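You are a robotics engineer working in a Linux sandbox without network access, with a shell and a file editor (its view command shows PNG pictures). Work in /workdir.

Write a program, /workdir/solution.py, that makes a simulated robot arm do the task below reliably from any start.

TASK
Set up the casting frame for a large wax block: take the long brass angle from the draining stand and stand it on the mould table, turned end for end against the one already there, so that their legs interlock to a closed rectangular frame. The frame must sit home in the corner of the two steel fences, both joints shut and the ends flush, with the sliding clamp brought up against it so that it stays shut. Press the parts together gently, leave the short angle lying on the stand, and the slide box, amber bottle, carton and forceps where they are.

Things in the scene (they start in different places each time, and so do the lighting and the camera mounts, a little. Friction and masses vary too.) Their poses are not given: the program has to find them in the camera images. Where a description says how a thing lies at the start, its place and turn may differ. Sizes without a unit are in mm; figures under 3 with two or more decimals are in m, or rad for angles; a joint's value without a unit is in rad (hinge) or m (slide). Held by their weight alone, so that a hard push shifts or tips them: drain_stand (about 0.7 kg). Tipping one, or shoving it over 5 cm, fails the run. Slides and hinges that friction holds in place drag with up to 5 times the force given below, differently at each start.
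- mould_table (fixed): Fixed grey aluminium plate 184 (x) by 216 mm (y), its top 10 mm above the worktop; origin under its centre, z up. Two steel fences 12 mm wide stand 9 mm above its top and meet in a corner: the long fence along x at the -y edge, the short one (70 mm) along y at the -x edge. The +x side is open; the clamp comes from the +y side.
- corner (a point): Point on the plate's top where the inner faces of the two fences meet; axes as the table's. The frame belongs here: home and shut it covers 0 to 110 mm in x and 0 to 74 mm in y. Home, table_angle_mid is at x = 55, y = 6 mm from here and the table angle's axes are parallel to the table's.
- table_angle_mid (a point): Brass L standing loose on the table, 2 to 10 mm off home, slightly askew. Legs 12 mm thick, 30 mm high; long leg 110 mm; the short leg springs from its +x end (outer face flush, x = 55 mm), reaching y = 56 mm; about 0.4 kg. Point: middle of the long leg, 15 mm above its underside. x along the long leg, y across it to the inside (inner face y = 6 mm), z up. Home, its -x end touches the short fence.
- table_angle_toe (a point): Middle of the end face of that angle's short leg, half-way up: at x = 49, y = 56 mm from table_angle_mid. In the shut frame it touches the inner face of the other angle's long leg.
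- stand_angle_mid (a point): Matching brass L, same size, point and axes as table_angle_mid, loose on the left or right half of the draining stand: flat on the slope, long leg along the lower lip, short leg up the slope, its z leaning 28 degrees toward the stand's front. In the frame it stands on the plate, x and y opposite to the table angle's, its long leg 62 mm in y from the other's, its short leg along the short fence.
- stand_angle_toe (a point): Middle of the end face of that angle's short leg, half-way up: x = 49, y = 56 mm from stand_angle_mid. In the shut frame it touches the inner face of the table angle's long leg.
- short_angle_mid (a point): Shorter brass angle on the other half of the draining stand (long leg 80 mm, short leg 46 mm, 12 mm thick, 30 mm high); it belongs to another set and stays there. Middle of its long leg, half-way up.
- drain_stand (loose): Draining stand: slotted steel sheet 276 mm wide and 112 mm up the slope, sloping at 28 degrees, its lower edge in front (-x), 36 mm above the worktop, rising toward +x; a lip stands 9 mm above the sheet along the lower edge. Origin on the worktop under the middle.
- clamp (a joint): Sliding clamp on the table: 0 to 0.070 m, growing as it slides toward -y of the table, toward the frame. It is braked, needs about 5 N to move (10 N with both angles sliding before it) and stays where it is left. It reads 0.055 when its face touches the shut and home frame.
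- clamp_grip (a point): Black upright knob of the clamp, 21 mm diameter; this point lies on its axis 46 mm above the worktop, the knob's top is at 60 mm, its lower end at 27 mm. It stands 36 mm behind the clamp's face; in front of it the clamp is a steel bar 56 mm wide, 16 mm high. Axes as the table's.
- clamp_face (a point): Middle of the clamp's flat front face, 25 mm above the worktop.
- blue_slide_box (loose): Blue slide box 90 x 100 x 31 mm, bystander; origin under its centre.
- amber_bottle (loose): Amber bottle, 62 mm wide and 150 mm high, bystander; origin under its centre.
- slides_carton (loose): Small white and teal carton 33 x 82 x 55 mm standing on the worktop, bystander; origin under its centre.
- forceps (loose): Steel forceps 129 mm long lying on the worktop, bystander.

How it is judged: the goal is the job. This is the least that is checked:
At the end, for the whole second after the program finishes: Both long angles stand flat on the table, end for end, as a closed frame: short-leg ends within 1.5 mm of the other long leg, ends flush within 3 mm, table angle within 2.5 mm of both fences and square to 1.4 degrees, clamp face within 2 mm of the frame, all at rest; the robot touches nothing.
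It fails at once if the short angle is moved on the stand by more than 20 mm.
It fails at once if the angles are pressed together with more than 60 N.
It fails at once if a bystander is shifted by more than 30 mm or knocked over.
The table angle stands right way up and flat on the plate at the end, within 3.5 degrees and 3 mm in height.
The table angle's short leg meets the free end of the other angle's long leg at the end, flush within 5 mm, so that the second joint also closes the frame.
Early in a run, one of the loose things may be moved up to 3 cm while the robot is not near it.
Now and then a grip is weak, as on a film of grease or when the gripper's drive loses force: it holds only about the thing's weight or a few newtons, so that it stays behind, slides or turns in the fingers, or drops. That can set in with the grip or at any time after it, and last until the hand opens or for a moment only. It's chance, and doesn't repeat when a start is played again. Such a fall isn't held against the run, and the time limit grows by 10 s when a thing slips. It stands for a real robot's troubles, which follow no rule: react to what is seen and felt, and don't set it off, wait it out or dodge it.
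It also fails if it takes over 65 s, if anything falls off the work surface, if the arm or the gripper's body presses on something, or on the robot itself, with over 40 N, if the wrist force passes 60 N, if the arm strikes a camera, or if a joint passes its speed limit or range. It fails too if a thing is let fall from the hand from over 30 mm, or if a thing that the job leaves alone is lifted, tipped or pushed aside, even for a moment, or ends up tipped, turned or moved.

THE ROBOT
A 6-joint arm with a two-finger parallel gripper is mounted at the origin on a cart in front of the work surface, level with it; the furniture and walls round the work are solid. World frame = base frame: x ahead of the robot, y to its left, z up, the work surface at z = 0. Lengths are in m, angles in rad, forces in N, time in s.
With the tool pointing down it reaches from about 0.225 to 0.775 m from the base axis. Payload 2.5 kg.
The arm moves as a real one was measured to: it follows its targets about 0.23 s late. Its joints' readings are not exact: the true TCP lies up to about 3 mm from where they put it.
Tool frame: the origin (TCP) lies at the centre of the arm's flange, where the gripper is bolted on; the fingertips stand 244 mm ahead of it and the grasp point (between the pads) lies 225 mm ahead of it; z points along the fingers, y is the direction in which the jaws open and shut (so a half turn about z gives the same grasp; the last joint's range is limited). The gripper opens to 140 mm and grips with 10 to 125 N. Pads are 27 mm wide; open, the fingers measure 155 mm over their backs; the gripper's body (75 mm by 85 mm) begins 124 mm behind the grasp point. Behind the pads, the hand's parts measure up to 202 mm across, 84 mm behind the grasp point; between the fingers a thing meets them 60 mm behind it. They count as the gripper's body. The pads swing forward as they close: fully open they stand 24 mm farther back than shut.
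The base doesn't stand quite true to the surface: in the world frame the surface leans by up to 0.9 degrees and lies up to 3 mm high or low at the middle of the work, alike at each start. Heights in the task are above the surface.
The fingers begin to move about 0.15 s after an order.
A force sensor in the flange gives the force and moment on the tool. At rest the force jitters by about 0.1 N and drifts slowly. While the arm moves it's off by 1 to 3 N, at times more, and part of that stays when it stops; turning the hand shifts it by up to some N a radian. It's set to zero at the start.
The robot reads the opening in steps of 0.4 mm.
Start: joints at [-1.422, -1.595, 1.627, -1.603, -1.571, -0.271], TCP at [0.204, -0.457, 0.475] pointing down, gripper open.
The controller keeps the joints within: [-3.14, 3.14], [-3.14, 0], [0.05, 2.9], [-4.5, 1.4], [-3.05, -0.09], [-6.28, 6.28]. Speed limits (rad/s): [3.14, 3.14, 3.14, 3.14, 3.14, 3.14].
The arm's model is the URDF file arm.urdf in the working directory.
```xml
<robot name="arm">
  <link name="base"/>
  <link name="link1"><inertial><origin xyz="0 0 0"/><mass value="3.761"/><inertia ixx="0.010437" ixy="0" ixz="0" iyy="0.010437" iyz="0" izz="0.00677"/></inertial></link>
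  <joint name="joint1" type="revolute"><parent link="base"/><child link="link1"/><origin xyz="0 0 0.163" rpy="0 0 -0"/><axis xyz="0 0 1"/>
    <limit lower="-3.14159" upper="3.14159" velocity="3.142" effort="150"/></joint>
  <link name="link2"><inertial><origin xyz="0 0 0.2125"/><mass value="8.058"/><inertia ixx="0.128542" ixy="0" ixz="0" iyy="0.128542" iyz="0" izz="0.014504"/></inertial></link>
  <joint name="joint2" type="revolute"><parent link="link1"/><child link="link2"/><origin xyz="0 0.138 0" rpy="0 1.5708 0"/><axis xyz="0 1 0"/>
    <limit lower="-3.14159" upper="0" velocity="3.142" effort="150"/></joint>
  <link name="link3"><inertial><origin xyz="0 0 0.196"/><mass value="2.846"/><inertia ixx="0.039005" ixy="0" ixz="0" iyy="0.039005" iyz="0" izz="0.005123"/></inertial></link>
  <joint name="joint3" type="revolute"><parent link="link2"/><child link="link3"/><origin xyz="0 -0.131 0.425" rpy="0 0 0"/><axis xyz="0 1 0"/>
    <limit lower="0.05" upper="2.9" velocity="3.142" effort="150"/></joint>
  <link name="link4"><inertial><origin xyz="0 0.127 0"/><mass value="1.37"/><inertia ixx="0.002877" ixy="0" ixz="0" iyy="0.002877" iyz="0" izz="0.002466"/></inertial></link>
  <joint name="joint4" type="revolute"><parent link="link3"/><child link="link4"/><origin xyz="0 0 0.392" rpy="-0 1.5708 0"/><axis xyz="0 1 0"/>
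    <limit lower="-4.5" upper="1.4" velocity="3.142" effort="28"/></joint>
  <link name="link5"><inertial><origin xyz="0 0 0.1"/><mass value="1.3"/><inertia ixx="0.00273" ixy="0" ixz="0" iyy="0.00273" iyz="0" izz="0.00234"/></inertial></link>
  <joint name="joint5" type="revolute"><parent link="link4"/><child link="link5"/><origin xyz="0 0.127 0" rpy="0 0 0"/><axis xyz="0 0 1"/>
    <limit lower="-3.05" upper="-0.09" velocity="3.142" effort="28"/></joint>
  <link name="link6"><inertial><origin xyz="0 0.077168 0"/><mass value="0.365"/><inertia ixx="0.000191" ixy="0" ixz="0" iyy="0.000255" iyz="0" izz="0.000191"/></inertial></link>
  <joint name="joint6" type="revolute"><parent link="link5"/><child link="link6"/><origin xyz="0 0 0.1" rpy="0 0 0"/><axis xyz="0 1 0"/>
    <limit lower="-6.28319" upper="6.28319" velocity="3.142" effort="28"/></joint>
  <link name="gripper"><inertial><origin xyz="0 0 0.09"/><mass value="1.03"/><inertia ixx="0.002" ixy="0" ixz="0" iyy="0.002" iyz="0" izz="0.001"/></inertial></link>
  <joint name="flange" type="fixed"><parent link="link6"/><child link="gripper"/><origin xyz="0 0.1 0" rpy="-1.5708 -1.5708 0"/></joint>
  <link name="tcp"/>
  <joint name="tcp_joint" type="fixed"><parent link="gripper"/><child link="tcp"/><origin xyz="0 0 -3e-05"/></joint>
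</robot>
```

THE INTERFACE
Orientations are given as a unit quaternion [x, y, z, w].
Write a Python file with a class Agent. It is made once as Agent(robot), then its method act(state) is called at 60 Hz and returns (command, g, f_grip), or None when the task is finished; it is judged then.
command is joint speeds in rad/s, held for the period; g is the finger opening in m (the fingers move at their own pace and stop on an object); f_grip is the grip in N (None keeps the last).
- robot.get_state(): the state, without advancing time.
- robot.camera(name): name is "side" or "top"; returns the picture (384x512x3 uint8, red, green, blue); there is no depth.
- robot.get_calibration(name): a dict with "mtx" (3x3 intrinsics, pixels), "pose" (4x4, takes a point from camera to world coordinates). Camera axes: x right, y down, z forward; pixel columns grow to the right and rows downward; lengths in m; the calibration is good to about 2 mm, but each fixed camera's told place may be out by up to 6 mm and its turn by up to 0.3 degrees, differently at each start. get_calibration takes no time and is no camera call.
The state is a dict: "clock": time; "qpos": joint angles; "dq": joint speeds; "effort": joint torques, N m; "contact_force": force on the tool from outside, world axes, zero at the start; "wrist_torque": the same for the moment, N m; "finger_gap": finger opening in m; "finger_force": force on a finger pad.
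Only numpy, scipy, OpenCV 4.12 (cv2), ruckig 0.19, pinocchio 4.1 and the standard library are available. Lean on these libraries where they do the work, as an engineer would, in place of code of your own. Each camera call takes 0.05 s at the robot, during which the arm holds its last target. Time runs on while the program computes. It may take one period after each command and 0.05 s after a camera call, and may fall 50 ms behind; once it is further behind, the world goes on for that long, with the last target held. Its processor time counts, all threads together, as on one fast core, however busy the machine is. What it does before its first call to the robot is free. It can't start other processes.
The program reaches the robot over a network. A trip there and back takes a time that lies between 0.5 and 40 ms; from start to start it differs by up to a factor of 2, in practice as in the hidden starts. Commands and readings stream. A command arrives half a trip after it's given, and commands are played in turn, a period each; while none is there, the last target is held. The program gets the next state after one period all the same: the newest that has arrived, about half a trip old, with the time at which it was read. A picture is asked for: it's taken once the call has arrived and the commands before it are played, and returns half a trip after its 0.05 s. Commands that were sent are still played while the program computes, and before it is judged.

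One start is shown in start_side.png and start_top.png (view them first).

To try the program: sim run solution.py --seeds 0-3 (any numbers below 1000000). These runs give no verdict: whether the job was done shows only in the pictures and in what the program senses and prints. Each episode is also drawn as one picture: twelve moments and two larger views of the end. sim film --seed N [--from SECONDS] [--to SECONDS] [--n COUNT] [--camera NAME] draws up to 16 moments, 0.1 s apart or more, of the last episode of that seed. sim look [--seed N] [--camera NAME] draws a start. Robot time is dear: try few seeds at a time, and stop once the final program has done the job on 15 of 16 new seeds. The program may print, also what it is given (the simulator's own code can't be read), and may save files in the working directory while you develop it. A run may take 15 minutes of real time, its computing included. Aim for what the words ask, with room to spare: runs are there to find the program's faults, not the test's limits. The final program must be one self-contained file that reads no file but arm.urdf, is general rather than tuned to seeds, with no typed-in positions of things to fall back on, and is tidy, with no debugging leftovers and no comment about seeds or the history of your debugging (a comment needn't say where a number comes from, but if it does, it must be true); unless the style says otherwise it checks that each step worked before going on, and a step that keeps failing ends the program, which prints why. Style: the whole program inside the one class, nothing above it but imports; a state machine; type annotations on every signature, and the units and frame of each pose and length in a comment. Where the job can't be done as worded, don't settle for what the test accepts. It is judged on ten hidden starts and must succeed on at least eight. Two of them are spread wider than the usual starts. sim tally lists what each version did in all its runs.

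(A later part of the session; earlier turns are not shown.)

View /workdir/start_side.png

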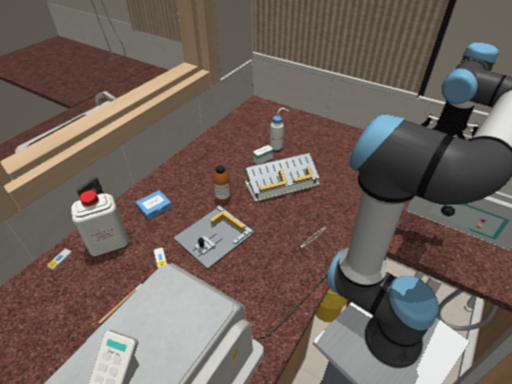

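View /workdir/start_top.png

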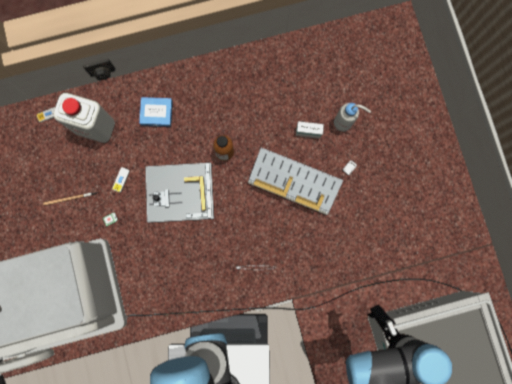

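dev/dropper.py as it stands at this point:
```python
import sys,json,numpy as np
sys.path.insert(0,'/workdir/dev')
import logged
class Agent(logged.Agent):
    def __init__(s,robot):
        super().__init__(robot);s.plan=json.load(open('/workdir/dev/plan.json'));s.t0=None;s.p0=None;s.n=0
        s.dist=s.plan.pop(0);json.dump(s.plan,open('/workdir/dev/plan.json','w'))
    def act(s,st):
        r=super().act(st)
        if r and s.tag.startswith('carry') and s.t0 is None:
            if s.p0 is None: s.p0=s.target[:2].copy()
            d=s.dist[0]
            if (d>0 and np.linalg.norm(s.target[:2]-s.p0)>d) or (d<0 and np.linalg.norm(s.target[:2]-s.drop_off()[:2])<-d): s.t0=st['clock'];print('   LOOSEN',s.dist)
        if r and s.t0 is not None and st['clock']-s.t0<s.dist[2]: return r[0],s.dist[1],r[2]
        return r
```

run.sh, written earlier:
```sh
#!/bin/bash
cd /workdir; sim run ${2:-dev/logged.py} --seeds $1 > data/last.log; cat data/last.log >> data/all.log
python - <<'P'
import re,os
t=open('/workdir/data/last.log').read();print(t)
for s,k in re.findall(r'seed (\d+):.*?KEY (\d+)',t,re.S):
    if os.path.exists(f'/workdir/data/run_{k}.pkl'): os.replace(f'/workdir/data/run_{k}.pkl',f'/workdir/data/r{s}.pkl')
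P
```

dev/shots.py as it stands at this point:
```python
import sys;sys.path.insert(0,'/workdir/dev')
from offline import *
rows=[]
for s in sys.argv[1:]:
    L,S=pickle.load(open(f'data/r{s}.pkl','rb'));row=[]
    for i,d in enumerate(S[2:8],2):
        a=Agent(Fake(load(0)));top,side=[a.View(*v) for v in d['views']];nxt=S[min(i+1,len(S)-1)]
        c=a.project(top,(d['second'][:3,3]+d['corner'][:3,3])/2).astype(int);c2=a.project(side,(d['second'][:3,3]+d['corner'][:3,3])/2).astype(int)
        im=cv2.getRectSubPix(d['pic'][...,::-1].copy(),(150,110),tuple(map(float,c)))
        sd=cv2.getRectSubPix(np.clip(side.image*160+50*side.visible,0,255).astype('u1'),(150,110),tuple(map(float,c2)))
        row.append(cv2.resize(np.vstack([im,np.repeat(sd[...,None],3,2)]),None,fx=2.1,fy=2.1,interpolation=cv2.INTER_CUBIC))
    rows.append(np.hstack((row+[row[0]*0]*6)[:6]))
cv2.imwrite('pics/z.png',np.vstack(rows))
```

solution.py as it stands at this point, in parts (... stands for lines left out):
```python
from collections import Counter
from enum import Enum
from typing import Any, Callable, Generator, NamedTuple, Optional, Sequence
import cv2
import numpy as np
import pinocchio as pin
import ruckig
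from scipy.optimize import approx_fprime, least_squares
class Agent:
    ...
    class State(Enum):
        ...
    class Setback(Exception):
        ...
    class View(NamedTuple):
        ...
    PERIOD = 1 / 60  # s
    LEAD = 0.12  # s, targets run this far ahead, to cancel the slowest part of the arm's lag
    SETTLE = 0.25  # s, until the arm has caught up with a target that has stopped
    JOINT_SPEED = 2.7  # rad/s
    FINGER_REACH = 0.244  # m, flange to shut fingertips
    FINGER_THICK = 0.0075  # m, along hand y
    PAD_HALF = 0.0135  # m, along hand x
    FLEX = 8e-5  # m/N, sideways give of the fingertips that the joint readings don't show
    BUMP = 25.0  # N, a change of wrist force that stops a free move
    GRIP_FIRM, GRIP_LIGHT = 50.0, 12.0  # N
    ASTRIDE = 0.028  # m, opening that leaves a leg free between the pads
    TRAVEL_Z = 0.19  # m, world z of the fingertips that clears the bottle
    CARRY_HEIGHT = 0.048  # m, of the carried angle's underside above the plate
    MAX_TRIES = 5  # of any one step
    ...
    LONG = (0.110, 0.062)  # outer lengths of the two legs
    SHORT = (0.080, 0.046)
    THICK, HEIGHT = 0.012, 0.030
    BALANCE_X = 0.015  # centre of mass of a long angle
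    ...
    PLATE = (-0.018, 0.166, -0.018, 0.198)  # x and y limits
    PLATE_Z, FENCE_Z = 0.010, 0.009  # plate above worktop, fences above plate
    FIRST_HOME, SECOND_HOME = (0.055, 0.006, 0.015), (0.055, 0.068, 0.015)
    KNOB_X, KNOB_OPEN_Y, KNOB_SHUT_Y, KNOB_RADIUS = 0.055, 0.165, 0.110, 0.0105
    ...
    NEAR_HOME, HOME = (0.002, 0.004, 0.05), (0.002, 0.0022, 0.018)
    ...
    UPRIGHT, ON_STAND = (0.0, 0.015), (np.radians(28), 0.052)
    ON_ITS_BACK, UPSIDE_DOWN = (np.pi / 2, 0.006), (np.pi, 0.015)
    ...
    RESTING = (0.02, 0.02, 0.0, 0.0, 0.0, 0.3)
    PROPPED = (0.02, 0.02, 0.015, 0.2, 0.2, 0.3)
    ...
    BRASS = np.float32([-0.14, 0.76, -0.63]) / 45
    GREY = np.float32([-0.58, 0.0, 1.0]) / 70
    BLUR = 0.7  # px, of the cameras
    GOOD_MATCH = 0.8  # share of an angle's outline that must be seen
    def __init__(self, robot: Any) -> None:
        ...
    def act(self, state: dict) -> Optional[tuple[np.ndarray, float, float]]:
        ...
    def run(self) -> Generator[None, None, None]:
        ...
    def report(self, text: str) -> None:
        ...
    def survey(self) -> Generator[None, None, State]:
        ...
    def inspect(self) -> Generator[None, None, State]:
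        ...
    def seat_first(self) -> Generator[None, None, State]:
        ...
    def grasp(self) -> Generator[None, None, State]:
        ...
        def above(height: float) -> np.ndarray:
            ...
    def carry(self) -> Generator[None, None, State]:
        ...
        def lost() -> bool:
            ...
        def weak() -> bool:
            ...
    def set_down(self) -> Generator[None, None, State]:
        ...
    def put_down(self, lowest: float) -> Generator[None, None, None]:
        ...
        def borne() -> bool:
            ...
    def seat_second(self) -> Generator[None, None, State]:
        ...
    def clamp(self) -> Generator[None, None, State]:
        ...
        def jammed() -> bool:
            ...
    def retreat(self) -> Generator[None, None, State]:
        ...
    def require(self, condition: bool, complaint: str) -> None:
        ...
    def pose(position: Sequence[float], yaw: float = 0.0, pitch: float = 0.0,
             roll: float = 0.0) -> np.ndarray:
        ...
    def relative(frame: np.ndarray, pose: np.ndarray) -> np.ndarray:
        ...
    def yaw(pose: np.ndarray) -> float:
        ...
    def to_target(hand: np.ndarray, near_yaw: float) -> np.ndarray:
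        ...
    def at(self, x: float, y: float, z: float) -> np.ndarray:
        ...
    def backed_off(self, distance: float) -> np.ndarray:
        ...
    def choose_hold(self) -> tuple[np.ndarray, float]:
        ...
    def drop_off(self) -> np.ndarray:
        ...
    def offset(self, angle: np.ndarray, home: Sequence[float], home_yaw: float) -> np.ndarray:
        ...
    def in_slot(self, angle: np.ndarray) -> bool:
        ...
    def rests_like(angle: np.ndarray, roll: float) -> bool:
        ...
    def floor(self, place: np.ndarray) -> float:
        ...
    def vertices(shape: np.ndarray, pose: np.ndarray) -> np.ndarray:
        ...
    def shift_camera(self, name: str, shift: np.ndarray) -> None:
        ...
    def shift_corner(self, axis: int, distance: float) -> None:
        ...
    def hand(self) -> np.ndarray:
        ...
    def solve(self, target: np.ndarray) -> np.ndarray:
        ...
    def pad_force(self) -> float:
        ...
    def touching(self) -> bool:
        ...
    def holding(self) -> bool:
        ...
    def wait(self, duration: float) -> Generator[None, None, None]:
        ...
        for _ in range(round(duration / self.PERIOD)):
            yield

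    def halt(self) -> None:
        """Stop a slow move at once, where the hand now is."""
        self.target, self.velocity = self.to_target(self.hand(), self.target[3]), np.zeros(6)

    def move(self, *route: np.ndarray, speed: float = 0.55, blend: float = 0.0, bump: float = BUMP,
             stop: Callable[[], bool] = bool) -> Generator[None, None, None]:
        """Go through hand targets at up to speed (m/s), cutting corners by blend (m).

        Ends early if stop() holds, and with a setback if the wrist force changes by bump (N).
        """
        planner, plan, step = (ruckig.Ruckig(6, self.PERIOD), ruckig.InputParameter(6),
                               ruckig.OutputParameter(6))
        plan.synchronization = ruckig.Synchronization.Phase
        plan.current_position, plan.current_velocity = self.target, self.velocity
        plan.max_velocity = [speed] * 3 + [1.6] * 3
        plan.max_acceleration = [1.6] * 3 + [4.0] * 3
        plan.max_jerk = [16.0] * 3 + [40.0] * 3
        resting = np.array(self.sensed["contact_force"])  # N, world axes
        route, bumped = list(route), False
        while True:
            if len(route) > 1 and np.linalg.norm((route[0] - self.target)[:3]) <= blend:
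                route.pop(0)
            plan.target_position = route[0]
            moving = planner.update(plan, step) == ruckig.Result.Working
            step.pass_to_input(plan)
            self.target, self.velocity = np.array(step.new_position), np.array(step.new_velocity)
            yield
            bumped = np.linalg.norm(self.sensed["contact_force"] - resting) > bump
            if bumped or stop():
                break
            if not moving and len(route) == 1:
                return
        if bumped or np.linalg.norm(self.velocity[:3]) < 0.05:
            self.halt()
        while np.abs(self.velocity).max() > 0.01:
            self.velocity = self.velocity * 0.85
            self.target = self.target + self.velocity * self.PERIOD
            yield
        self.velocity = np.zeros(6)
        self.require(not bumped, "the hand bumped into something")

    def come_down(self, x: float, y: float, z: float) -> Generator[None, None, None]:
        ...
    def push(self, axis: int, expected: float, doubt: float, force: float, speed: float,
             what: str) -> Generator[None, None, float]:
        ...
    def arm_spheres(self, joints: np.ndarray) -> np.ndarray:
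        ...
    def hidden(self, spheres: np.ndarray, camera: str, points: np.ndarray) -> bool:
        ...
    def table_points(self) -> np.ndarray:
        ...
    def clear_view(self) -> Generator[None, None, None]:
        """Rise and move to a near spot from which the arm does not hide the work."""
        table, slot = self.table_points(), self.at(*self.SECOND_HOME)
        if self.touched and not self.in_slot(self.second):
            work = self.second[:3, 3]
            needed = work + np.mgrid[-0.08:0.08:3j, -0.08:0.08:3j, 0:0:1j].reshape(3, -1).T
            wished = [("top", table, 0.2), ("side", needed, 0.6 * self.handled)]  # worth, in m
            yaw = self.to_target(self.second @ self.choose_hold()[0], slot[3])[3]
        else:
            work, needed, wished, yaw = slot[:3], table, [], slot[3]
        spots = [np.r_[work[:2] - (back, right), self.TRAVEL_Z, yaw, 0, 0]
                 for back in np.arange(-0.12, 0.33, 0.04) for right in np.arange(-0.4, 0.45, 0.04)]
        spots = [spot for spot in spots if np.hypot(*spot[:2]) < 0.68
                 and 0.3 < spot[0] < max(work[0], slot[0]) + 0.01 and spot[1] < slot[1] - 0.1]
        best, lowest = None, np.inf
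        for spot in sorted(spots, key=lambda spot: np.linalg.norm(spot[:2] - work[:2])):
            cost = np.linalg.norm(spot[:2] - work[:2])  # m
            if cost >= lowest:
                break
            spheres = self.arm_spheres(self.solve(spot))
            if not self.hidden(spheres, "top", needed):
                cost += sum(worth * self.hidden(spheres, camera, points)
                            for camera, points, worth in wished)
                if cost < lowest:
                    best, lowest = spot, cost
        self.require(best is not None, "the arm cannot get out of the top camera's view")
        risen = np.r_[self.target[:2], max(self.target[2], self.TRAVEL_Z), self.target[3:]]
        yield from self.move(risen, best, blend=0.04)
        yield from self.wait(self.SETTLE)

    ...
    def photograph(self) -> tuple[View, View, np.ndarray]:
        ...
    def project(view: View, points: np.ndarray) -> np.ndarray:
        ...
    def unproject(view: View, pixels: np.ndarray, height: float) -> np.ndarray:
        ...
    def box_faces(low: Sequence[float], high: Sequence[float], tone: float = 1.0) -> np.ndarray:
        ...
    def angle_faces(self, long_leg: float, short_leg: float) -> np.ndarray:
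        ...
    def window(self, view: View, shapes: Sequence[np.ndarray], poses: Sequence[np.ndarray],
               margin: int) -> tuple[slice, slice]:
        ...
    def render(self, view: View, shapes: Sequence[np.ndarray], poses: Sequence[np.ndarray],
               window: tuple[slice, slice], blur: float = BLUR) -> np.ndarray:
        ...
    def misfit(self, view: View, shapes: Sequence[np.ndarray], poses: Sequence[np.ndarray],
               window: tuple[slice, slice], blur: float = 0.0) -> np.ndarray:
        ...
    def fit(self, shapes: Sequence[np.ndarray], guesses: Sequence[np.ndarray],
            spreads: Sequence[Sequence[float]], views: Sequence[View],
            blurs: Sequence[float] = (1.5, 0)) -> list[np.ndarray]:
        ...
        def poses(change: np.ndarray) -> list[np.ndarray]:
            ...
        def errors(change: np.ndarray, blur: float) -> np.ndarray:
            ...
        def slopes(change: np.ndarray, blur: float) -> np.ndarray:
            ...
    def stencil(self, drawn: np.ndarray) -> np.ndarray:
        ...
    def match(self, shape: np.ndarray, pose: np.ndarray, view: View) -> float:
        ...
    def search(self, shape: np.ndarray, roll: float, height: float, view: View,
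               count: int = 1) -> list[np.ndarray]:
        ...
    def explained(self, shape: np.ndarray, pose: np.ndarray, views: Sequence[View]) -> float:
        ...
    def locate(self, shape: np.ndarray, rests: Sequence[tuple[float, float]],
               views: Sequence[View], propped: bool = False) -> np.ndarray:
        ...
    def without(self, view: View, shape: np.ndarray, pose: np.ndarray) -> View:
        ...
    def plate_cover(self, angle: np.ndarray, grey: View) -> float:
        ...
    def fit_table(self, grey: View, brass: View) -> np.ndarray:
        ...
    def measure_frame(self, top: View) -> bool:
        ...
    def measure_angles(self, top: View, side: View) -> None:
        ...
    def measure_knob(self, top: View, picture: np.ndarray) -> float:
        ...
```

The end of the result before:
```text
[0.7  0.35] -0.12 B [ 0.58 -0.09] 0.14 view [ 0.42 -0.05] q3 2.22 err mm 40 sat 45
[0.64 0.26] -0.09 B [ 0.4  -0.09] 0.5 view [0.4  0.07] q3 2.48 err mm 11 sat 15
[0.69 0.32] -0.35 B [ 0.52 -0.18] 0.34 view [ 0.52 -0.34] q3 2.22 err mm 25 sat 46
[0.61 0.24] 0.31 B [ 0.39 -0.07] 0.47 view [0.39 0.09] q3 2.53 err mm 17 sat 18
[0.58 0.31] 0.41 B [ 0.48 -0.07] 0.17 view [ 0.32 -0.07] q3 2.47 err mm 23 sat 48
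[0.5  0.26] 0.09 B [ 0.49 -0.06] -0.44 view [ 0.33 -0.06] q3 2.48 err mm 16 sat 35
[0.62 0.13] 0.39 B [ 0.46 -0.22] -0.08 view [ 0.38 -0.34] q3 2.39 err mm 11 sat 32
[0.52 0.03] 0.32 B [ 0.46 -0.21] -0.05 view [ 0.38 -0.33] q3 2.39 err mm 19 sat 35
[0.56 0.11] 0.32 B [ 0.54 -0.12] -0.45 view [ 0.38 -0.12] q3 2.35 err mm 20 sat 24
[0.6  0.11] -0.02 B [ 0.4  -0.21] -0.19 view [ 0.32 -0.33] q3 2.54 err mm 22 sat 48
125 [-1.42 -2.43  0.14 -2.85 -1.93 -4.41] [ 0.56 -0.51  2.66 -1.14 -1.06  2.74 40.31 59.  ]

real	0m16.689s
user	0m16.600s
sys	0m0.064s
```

```bash
cd /workdir; sed -i 's/speed: float = 0.55/speed: float = 0.45/; s/\[speed\] \* 3 + \[1.6\] \* 3/[speed] * 3 + [1.4] * 3/; s/\[1.6\] \* 3 + \[4.0\] \* 3/[1.3] * 3 + [3.0] * 3/; s/\[16.0\] \* 3 + \[40.0\] \* 3/[12.0] * 3 + [25.0] * 3/' solution.py; export OMP_NUM_THREADS=1; python dev/kin.py
echo '[[0.022,0.02,0.3]]' > dev/plan.json; dev/run.sh 117 dev/dropper.py;  echo '[[0.005,0.018,0.3]]' > dev/plan.json; dev/run.sh 128 dev/dropper.py; echo '[[-0.17,0.016,0.3]]' > dev/plan.json; dev/run.sh 116 dev/dropper.py; python dev/shots.py 117 128 116
```

View /workdir/pics/z.png

```text
125 [-1.42 -2.42  0.12 -2.85 -1.92 -4.4 ] [ 0.56 -0.53  2.66 -1.16 -1.06  2.73  7.06 26.  ]
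seed 117: ran (53.24 s, 2.09 s of it while the program computed)
  peaks (forces smoothed over 0.04 s; joint_speed as a share of its limit): {'wrist_N': 24.31, 'joint_speed': 0.53}
  printed:
    KEY 7225
      0.0 s  find the table and the angles
      0.0 s  inspect the work
      2.3 s  seat the table angle
             push plate: -1.8 mm (thr 1.0 N)
             push long fence: -2.4 mm (thr 6.0 N)
             push short fence: 6.9 mm (thr 3.0 N)
             push short fence: 0.3 mm (thr 6.0 N)
     12.8 s  inspect the work
     15.1 s  off home (x mm, y mm, mrad): first [ 0.1  1.2 -8.3], second away
     15.1 s  grasp the second angle
             B [ 673.6 -118.    50.2] [-117.3    0.    28. ] match [0.96, 0.85] moved [0.1 0.  0. ]
             first touch gap 13.6 (order 1.0), held 9.2
     19.3 s  carry the second angle
       LOOSEN [0.022, 0.02, 0.3]
             carry ff 0.0..49.0 gap 0.0..19.9
     21.1 s  setback: the angle slipped out of the fingers
     21.1 s  back away
     21.6 s  inspect the work
     23.0 s  off home (x mm, y mm, mrad): first [-0.1  1.2 -7.3], second away
     23.0 s  grasp the second angle
             B [624.6 -96.6  10.9] [-138.9   -1.1   63.4] match [0.98, 0.95] moved [ 28.8 -22.1 -59.7]
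             first touch gap 13.6 (order 1.0), held 10.0
     29.1 s  carry the second angle
             carry ff 48.7..49.2 gap 10.0..10.0
     31.5 s  set the second angle down
             landed hand z 30.6
     34.2 s  back away
     34.6 s  inspect the work
     37.0 s  off home (x mm, y mm, mrad): first [-0.2  1.3 -3.4], second [ 24.1   2.7 -20.6]
     37.0 s  seat the second angle
             push short fence: 0.1 mm (thr 6.0 N)
             push table angle: 0.1 mm (thr 8.0 N)
     43.7 s  inspect the work
     45.3 s  off home (x mm, y mm, mrad): first [ 0.   0.6 -2.4], second [0.4 0.2 0.5]
     45.3 s  bring up the clamp
             push frame: 0.5 mm (thr 20.4 N)
     49.9 s  inspect the work
     51.7 s  off home (x mm, y mm, mrad): first [0.1 0.7 2. ], second [ 0.5 -0.  -0.8]
     51.7 s  done
seed 117 drawn, picture: /workdir/pics/film_31_117.png
1 run

seed 128: ran (56.0 s, 2.16 s of it while the program computed)
  peaks (forces smoothed over 0.04 s; joint_speed as a share of its limit): {'wrist_N': 23.06, 'joint_speed': 0.82}
  printed:
    KEY 22782
      0.0 s  find the table and the angles
      0.0 s  inspect the work
      2.5 s  seat the table angle
             push plate: -3.8 mm (thr 1.0 N)
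             push long fence: 1.3 mm (thr 6.0 N)
             push short fence: 4.5 mm (thr 3.0 N)
             push short fence: 0.1 mm (thr 6.0 N)
     13.2 s  inspect the work
     15.9 s  off home (x mm, y mm, mrad): first [ 0.1  0.9 -4.4], second away
     15.9 s  grasp the second angle
             B [ 405.1 -156.2   48.2] [-73.6   0.   28. ] match [0.92, 0.82] moved [-0.   0.4 -0. ]
             first touch gap 16.4 (order 4.9), held 9.6
     20.1 s  carry the second angle
       LOOSEN [0.005, 0.018, 0.3]
             carry ff 0.0..49.2 gap 0.0..18.0
     21.7 s  setback: the angle slipped out of the fingers
     21.7 s  back away
     22.2 s  inspect the work
     23.8 s  off home (x mm, y mm, mrad): first [ 0.1  0.9 -3. ], second away
     23.8 s  grasp the second angle
             B [ 368.7 -173.9    2.2] [-76.8   0.   90. ] match [1.0, 0.93] moved [ 33.3   1.6 -65.9]
             first touch gap 14.4 (order 2.9), held 10.4
     30.1 s  carry the second angle
             carry ff 48.5..48.8 gap 10.4..10.4
     34.2 s  set the second angle down
             landed hand z 24.5
     37.2 s  back away
     37.7 s  inspect the work
     40.1 s  off home (x mm, y mm, mrad): first [0.2 0.8 0.5], second [23.8  5.7  2.5]
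     40.1 s  seat the second angle
             push short fence: 0.3 mm (thr 6.0 N)
             push table angle: 0.4 mm (thr 8.0 N)
     46.7 s  inspect the work
     48.3 s  off home (x mm, y mm, mrad): first [0.2 0.7 3.2], second [ 0.8  0.1 -2.8]
     48.3 s  bring up the clamp
             push frame: 0.7 mm (thr 20.3 N)
     52.8 s  inspect the work
     54.4 s  off home (x mm, y mm, mrad): first [0.2 0.7 3.2], second [ 0.9  0.  -2.9]
     54.4 s  done
seed 128 drawn, picture: /workdir/pics/film_32_128.png
1 run

seed 116: ran (38.16 s, 4.81 s of it while the program computed)
  peaks (forces smoothed over 0.04 s; joint_speed as a share of its limit): {'wrist_N': 19.37, 'joint_speed': 0.6}
  printed:
    KEY 19411
      0.0 s  find the table and the angles
      0.0 s  inspect the work
      2.7 s  seat the table angle
             push plate: -4.3 mm (thr 1.0 N)
             push long fence: -1.4 mm (thr 6.0 N)
             push short fence: 3.6 mm (thr 3.0 N)
             push short fence: 0.3 mm (thr 6.0 N)
     13.8 s  inspect the work
     16.6 s  off home (x mm, y mm, mrad): first [  0.    1.9 -10.9], second away
     16.6 s  grasp the second angle
             B [ 414.3 -372.4   47.7] [-94.3   0.   28. ] match [0.95, 0.0] moved [0.4 0.2 0. ]
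             first touch gap 17.2 (order 4.9), held 9.6
     20.8 s  carry the second angle
       LOOSEN [-0.17, 0.016, 0.3]
             carry ff 0.0..49.2 gap 8.0..16.0
     24.4 s  setback: the angle slipped out of the fingers
     24.4 s  back away
     24.9 s  inspect the work
     26.3 s  setback: an angle is not in sight
     26.3 s  back away
     27.8 s  inspect the work
     28.5 s  setback: an angle is not in sight
     28.5 s  back away
     30.0 s  inspect the work
     30.7 s  setback: an angle is not in sight
     30.7 s  back away
     32.2 s  inspect the work
     32.9 s  setback: an angle is not in sight
     32.9 s  back away
     34.5 s  inspect the work
     35.2 s  setback: an angle is not in sight
     35.2 s  back away
     36.8 s  giving up: cannot inspect the work: an angle is not in sight
     36.8 s  failed
seed 116 drawn, picture: /workdir/pics/film_33_116.png
1 run
```

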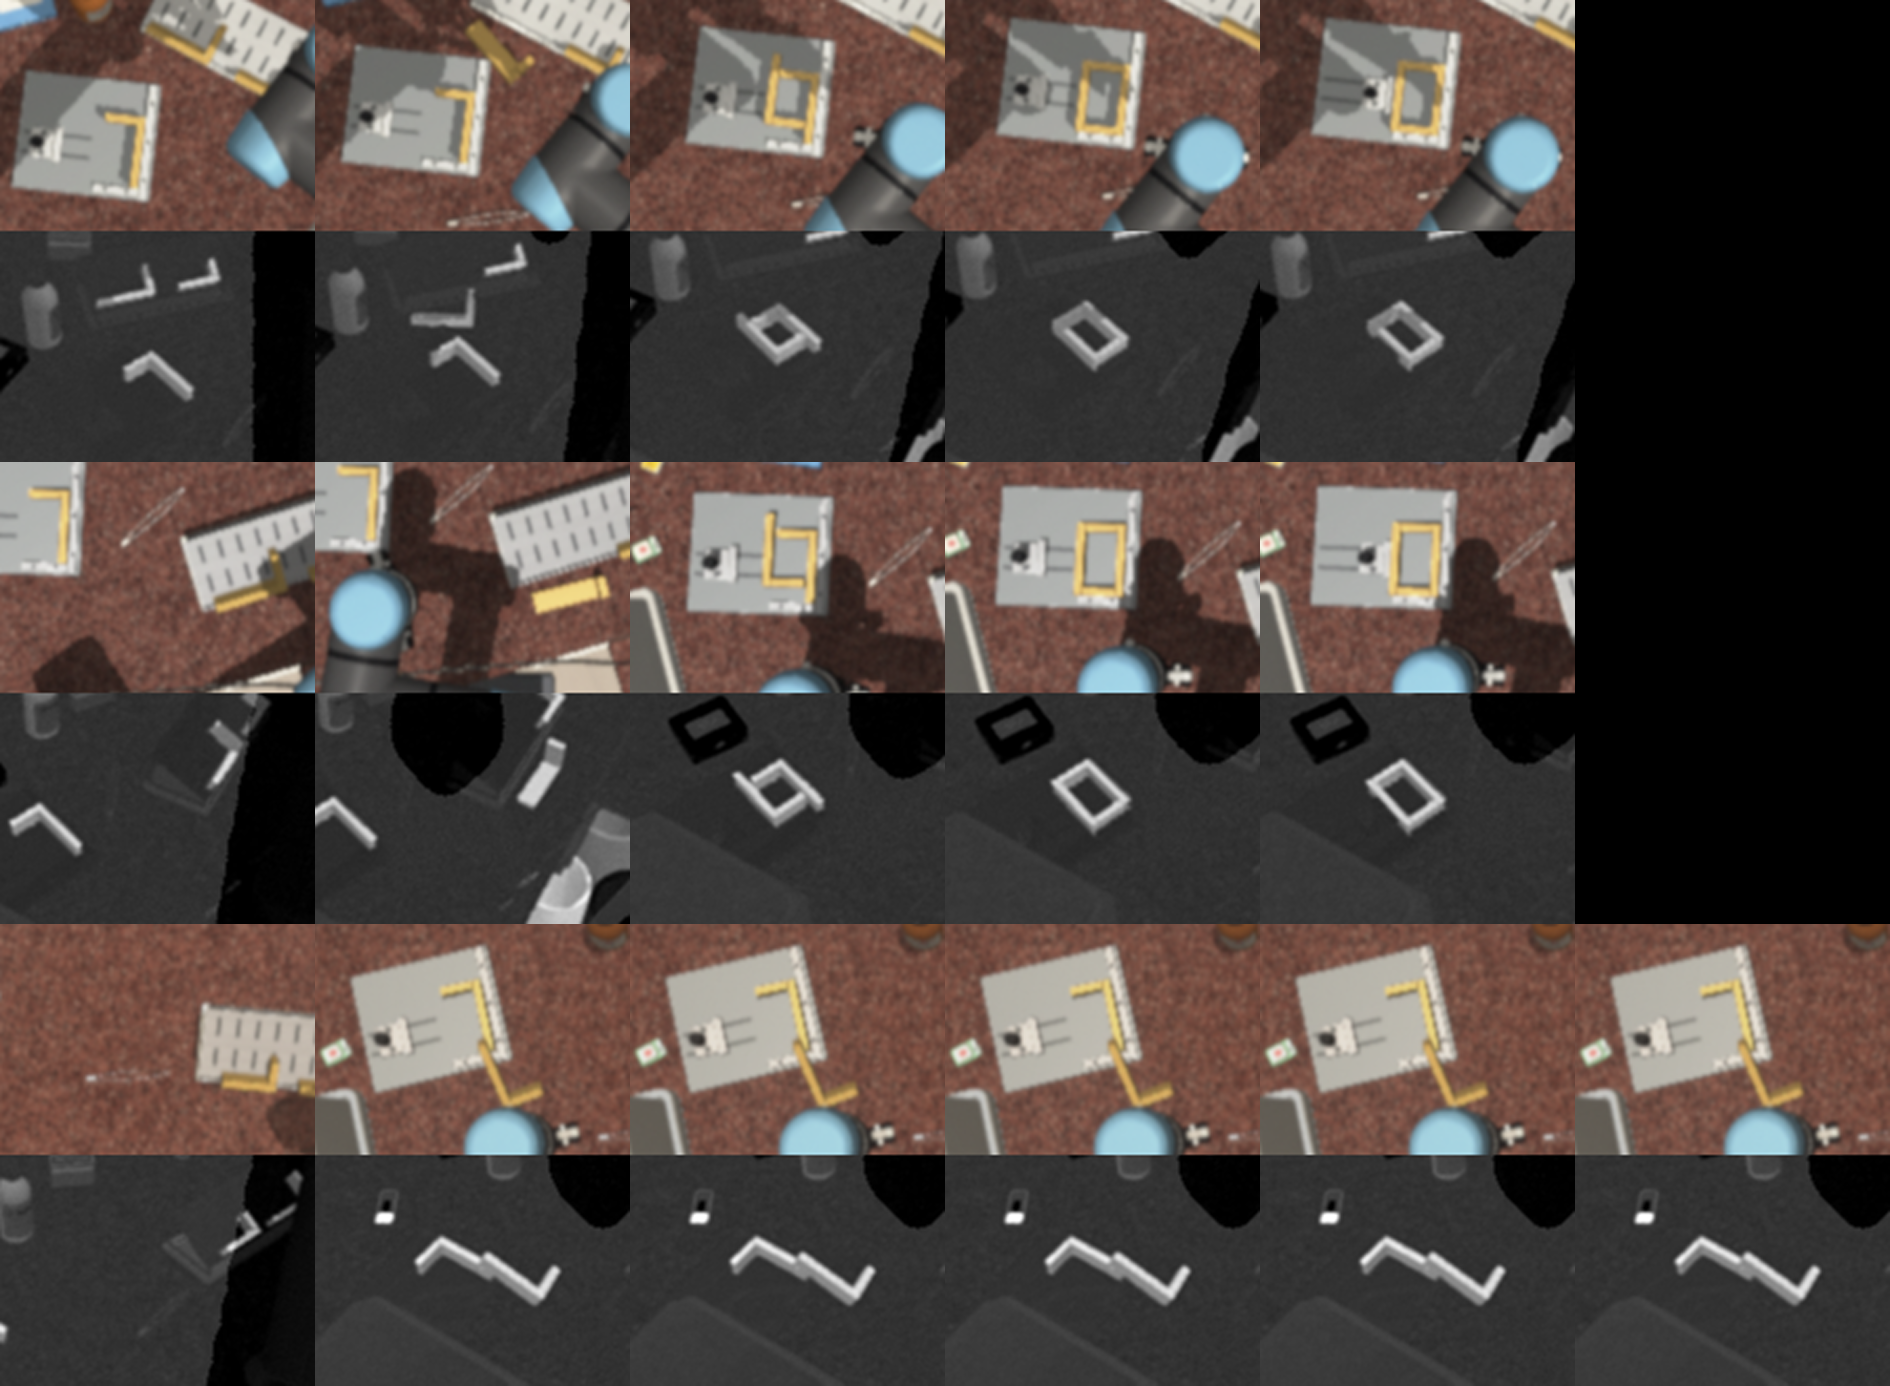

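```bash
cd /workdir; python - <<'E'
s=open('solution.py').read()
def rep(a,b,n=1):
    global s
    assert s.count(a)==n,(a,s.count(a))
    s=s.replace(a,b)
rep('''        """Rise and move to a near spot from which the arm does not hide the work."""
''','''        """Rise and move to a near spot from which the arm does not hide the work.

        Each inspection that has failed makes the arm keep farther off.
        """
        margin = [0, 0, 0, min(0.04 * self.tries[self.State.INSPECT], 0.08)]  # m, on the radii
''')
rep('''            needed = work + np.mgrid[-0.08:0.08:3j, -0.08:0.08:3j, 0:0:1j].reshape(3, -1).T
''','''            square = np.mgrid[-1:1:4j, -1:1:4j, 0:0:1j].reshape(3, -1).T
            needed = work * [1, 1, 0.5] + square * (0.11 if self.handled else 0.085)
''')
rep('''            if not self.hidden(spheres, "top", needed):
                cost += sum(worth * self.hidden(spheres, camera, points)
                            for camera, points, worth in wished)
''','''            if not self.hidden(spheres, "top", needed):
                cost += 1.0 * self.hidden(spheres + margin, "top", needed)
                cost += sum(worth * self.hidden(spheres, camera, points)
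                            for camera, points, worth in wished)
''')
rep('("side", needed, 0.6 * self.handled)]','("side", (needed + work) / 2, 0.6 * self.handled)]')
open('solution.py','w').write(s)
E
cat > dev/flipper.py <<'E'
import sys,numpy as np
sys.path.insert(0,'/workdir/dev')
import dropper
class Agent(dropper.Agent):
    flipped=False;flipping=False
    def grasp(s):
        s.flipping=not s.flipped and s.rests_like(s.second,np.pi/2)
        if s.flipping: s.flipped=True;s.where=s.second.copy();print('   FLIPPING ON PURPOSE')
        return (yield from super().grasp())
    def choose_hold(s):
        if not s.flipping: return super().choose_hold()
        return s.pose((.049,.028,0),roll=np.radians(-110))@s.pose((0,0,0),-np.pi/2),np.radians(152)
    def drop_off(s):
        if not s.flipping: return super().drop_off()
        a=s.pose(s.where[:3,3]-.02*s.stand[:3,0]+[0,0,.01],s.yaw(s.where),roll=np.radians(152));return s.to_target(a@s.hold,s.yaw(s.corner))
    def carry(s):
        if not s.flipping: return (yield from super().carry())
        g=s.drop_off();yield from s.move(s.target+[0,0,.02,0,0,0],g+[0,0,.004,0,0,0],blend=.005);s.opening=.03;yield from s.wait(.4);s.second=s.hand()@np.linalg.inv(s.hold);s.flipping=False
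        return s.State.RETREAT
E
export OMP_NUM_THREADS=1; python dev/kin.py; echo '[[-0.17,0.016,0.3]]' > dev/plan.json; dev/run.sh 116 dev/dropper.py; echo '[[0.012,0.018,0.3]]' > dev/plan.json; dev/run.sh 12 dev/flipper.py; python dev/shots.py 116 12
```

View /workdir/pics/z.png

```text
125 [-1.42 -2.42  0.12 -2.85 -1.92 -4.57] [ 0.56 -0.53  2.66 -1.16 -1.06  2.87  7.06 24.  ]
seed 116: ran (57.01 s, 2.16 s of it while the program computed)
  peaks (forces smoothed over 0.04 s; joint_speed as a share of its limit): {'wrist_N': 20.99, 'joint_speed': 0.6}
  printed:
    KEY 19411
      0.0 s  find the table and the angles
      0.0 s  inspect the work
      2.7 s  seat the table angle
             push plate: -4.2 mm (thr 1.0 N)
             push long fence: -1.4 mm (thr 6.0 N)
             push short fence: 3.6 mm (thr 3.0 N)
             push short fence: 0.2 mm (thr 6.0 N)
     13.8 s  inspect the work
     16.6 s  off home (x mm, y mm, mrad): first [  0.    1.9 -11.5], second away
     16.6 s  grasp the second angle
             B [ 414.3 -372.3   47.8] [-94.3   0.   28. ] match [0.95, 0.0] moved [0.4 0.2 0. ]
             first touch gap 17.2 (order 4.9), held 9.6
     20.8 s  carry the second angle
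       LOOSEN [-0.17, 0.016, 0.3]
             carry ff 0.0..49.2 gap 8.0..16.0
     24.4 s  setback: the angle slipped out of the fingers
     24.4 s  back away
     24.9 s  inspect the work
     26.3 s  off home (x mm, y mm, mrad): first [  0.4   2.3 -23.6], second away
     26.3 s  grasp the second angle
             B [513.5 157.2  35.3] [-156.9   28.     1.9] match [0.99, 1.0] moved [-57.7 -63.8 -35.2]
             first touch gap 16.4 (order 3.9), held 9.2
     31.1 s  carry the second angle
             carry ff 38.5..49.5 gap 9.2..10.0
     31.2 s  setback: the grip failed while lifting the angle
     31.2 s  back away
             landed hand z 2.2
     33.7 s  inspect the work
     35.4 s  off home (x mm, y mm, mrad): first [  0.8   2.2 -18.9], second away
     35.4 s  grasp the second angle
             B [512.6 158.8  34.7] [-157.4   27.8    1.5] match [0.99, 1.0] moved [-1.2  1.7 17.8]
             first touch gap 15.6 (order 2.9), held 9.2
     40.3 s  carry the second angle
             carry ff 48.6..49.1 gap 9.2..9.2
     42.1 s  set the second angle down
             landed hand z 16.0
     44.8 s  seat the second angle
             push short fence: 0.1 mm (thr 6.0 N)
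             push table angle: 0.1 mm (thr 8.0 N)
     47.7 s  inspect the work
     49.3 s  off home (x mm, y mm, mrad): first [ 1.4  1.2 -1. ], second [ 0.5  0.5 -2. ]
     49.3 s  bring up the clamp
             push frame: 0.4 mm (thr 17.9 N)
     53.8 s  inspect the work
     55.4 s  off home (x mm, y mm, mrad): first [ 1.4  1.2 -1.1], second [ 0.6  0.5 -2.7]
     55.4 s  done
seed 116 drawn, picture: /workdir/pics/film_34_116.png
1 run

seed 12: stopped at 75.00 s: out of time (75.0 s, 3.38 s of it while the program computed)
  peaks (forces smoothed over 0.04 s; joint_speed as a share of its limit): {'wrist_N': 18.33, 'joint_speed': 0.71}
  printed:
    KEY 4725
      0.0 s  find the table and the angles
      0.0 s  inspect the work
      2.8 s  seat the table angle
             push plate: -4.5 mm (thr 1.0 N)
             push long fence: -1.7 mm (thr 6.0 N)
             push short fence: 0.1 mm (thr 3.0 N)
             push short fence: 0.2 mm (thr 6.0 N)
     14.1 s  inspect the work
     16.7 s  off home (x mm, y mm, mrad): first [ -0.5   1.  -11.9], second away
     16.7 s  grasp the second angle
             B [ 556.2 -250.3   47.5] [-95.6   0.   28. ] match [1.0, 0.75] moved [ 0.  0. -0.]
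             first touch gap 17.2 (order 4.9), held 9.6
     20.9 s  carry the second angle
       LOOSEN [0.012, 0.018, 0.3]
             carry ff 0.0..48.9 gap 0.0..18.0
     22.6 s  setback: the angle slipped out of the fingers
     22.6 s  back away
     23.1 s  inspect the work
     24.9 s  off home (x mm, y mm, mrad): first [ -0.5   0.9 -12. ], second away
     24.9 s  grasp the second angle
       FLIPPING ON PURPOSE
             B [ 500.4 -240.5   14.1] [-103.5    0.7   89.2] match [0.99, 0.97] moved [ 24.8   1.  -53.3]
             first touch gap 23.1 (order 10.7), held 9.6
     31.1 s  carry the second angle
     33.2 s  back away
     33.6 s  inspect the work
     35.5 s  off home (x mm, y mm, mrad): first [ -0.5   0.9 -12.2], second away
     35.5 s  grasp the second angle
             B [ 478.3 -232.4   23.3] [-102.4   -0.2 -171.7] match [1.0, 0.98] moved [-2.1  6.2 -4.7]
             first touch gap 22.3 (order 9.7), held 9.2
     40.9 s  carry the second angle
             carry ff 48.0..50.1 gap 8.8..9.2
     44.3 s  set the second angle down
             landed hand z 37.7
     47.0 s  back away
     47.4 s  inspect the work
     49.2 s  off home (x mm, y mm, mrad): first [ -0.4   0.9 -10. ], second away
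     49.2 s  grasp the second angle
             B [603.5 292.1  11.5] [166.5  -0.   90. ] match [0.99, 0.74] moved [ 2.5  9.3 -7.7]
             first touch gap 13.6 (order 1.0), held 10.0
     54.8 s  carry the second angle
             carry ff 49.1..49.7 gap 10.0..10.0
     56.9 s  set the second angle down
             landed hand z 29.2
     59.6 s  back away
     60.1 s  inspect the work
     62.5 s  off home (x mm, y mm, mrad): first [ -0.6   0.9 -15. ], second [ 23.2  10.  -22.6]
     62.5 s  seat the second angle
             push short fence: -0.1 mm (thr 6.0 N)
             push table angle: 0.2 mm (thr 8.0 N)
     69.3 s  inspect the work
     71.0 s  off home (x mm, y mm, mrad): first [-0.5  0.4 -2.2], second [-0.1 -0.1 -2.7]
     71.0 s  bring up the clamp
seed 12 drawn, picture: /workdir/pics/film_35_12.png
1 run
```

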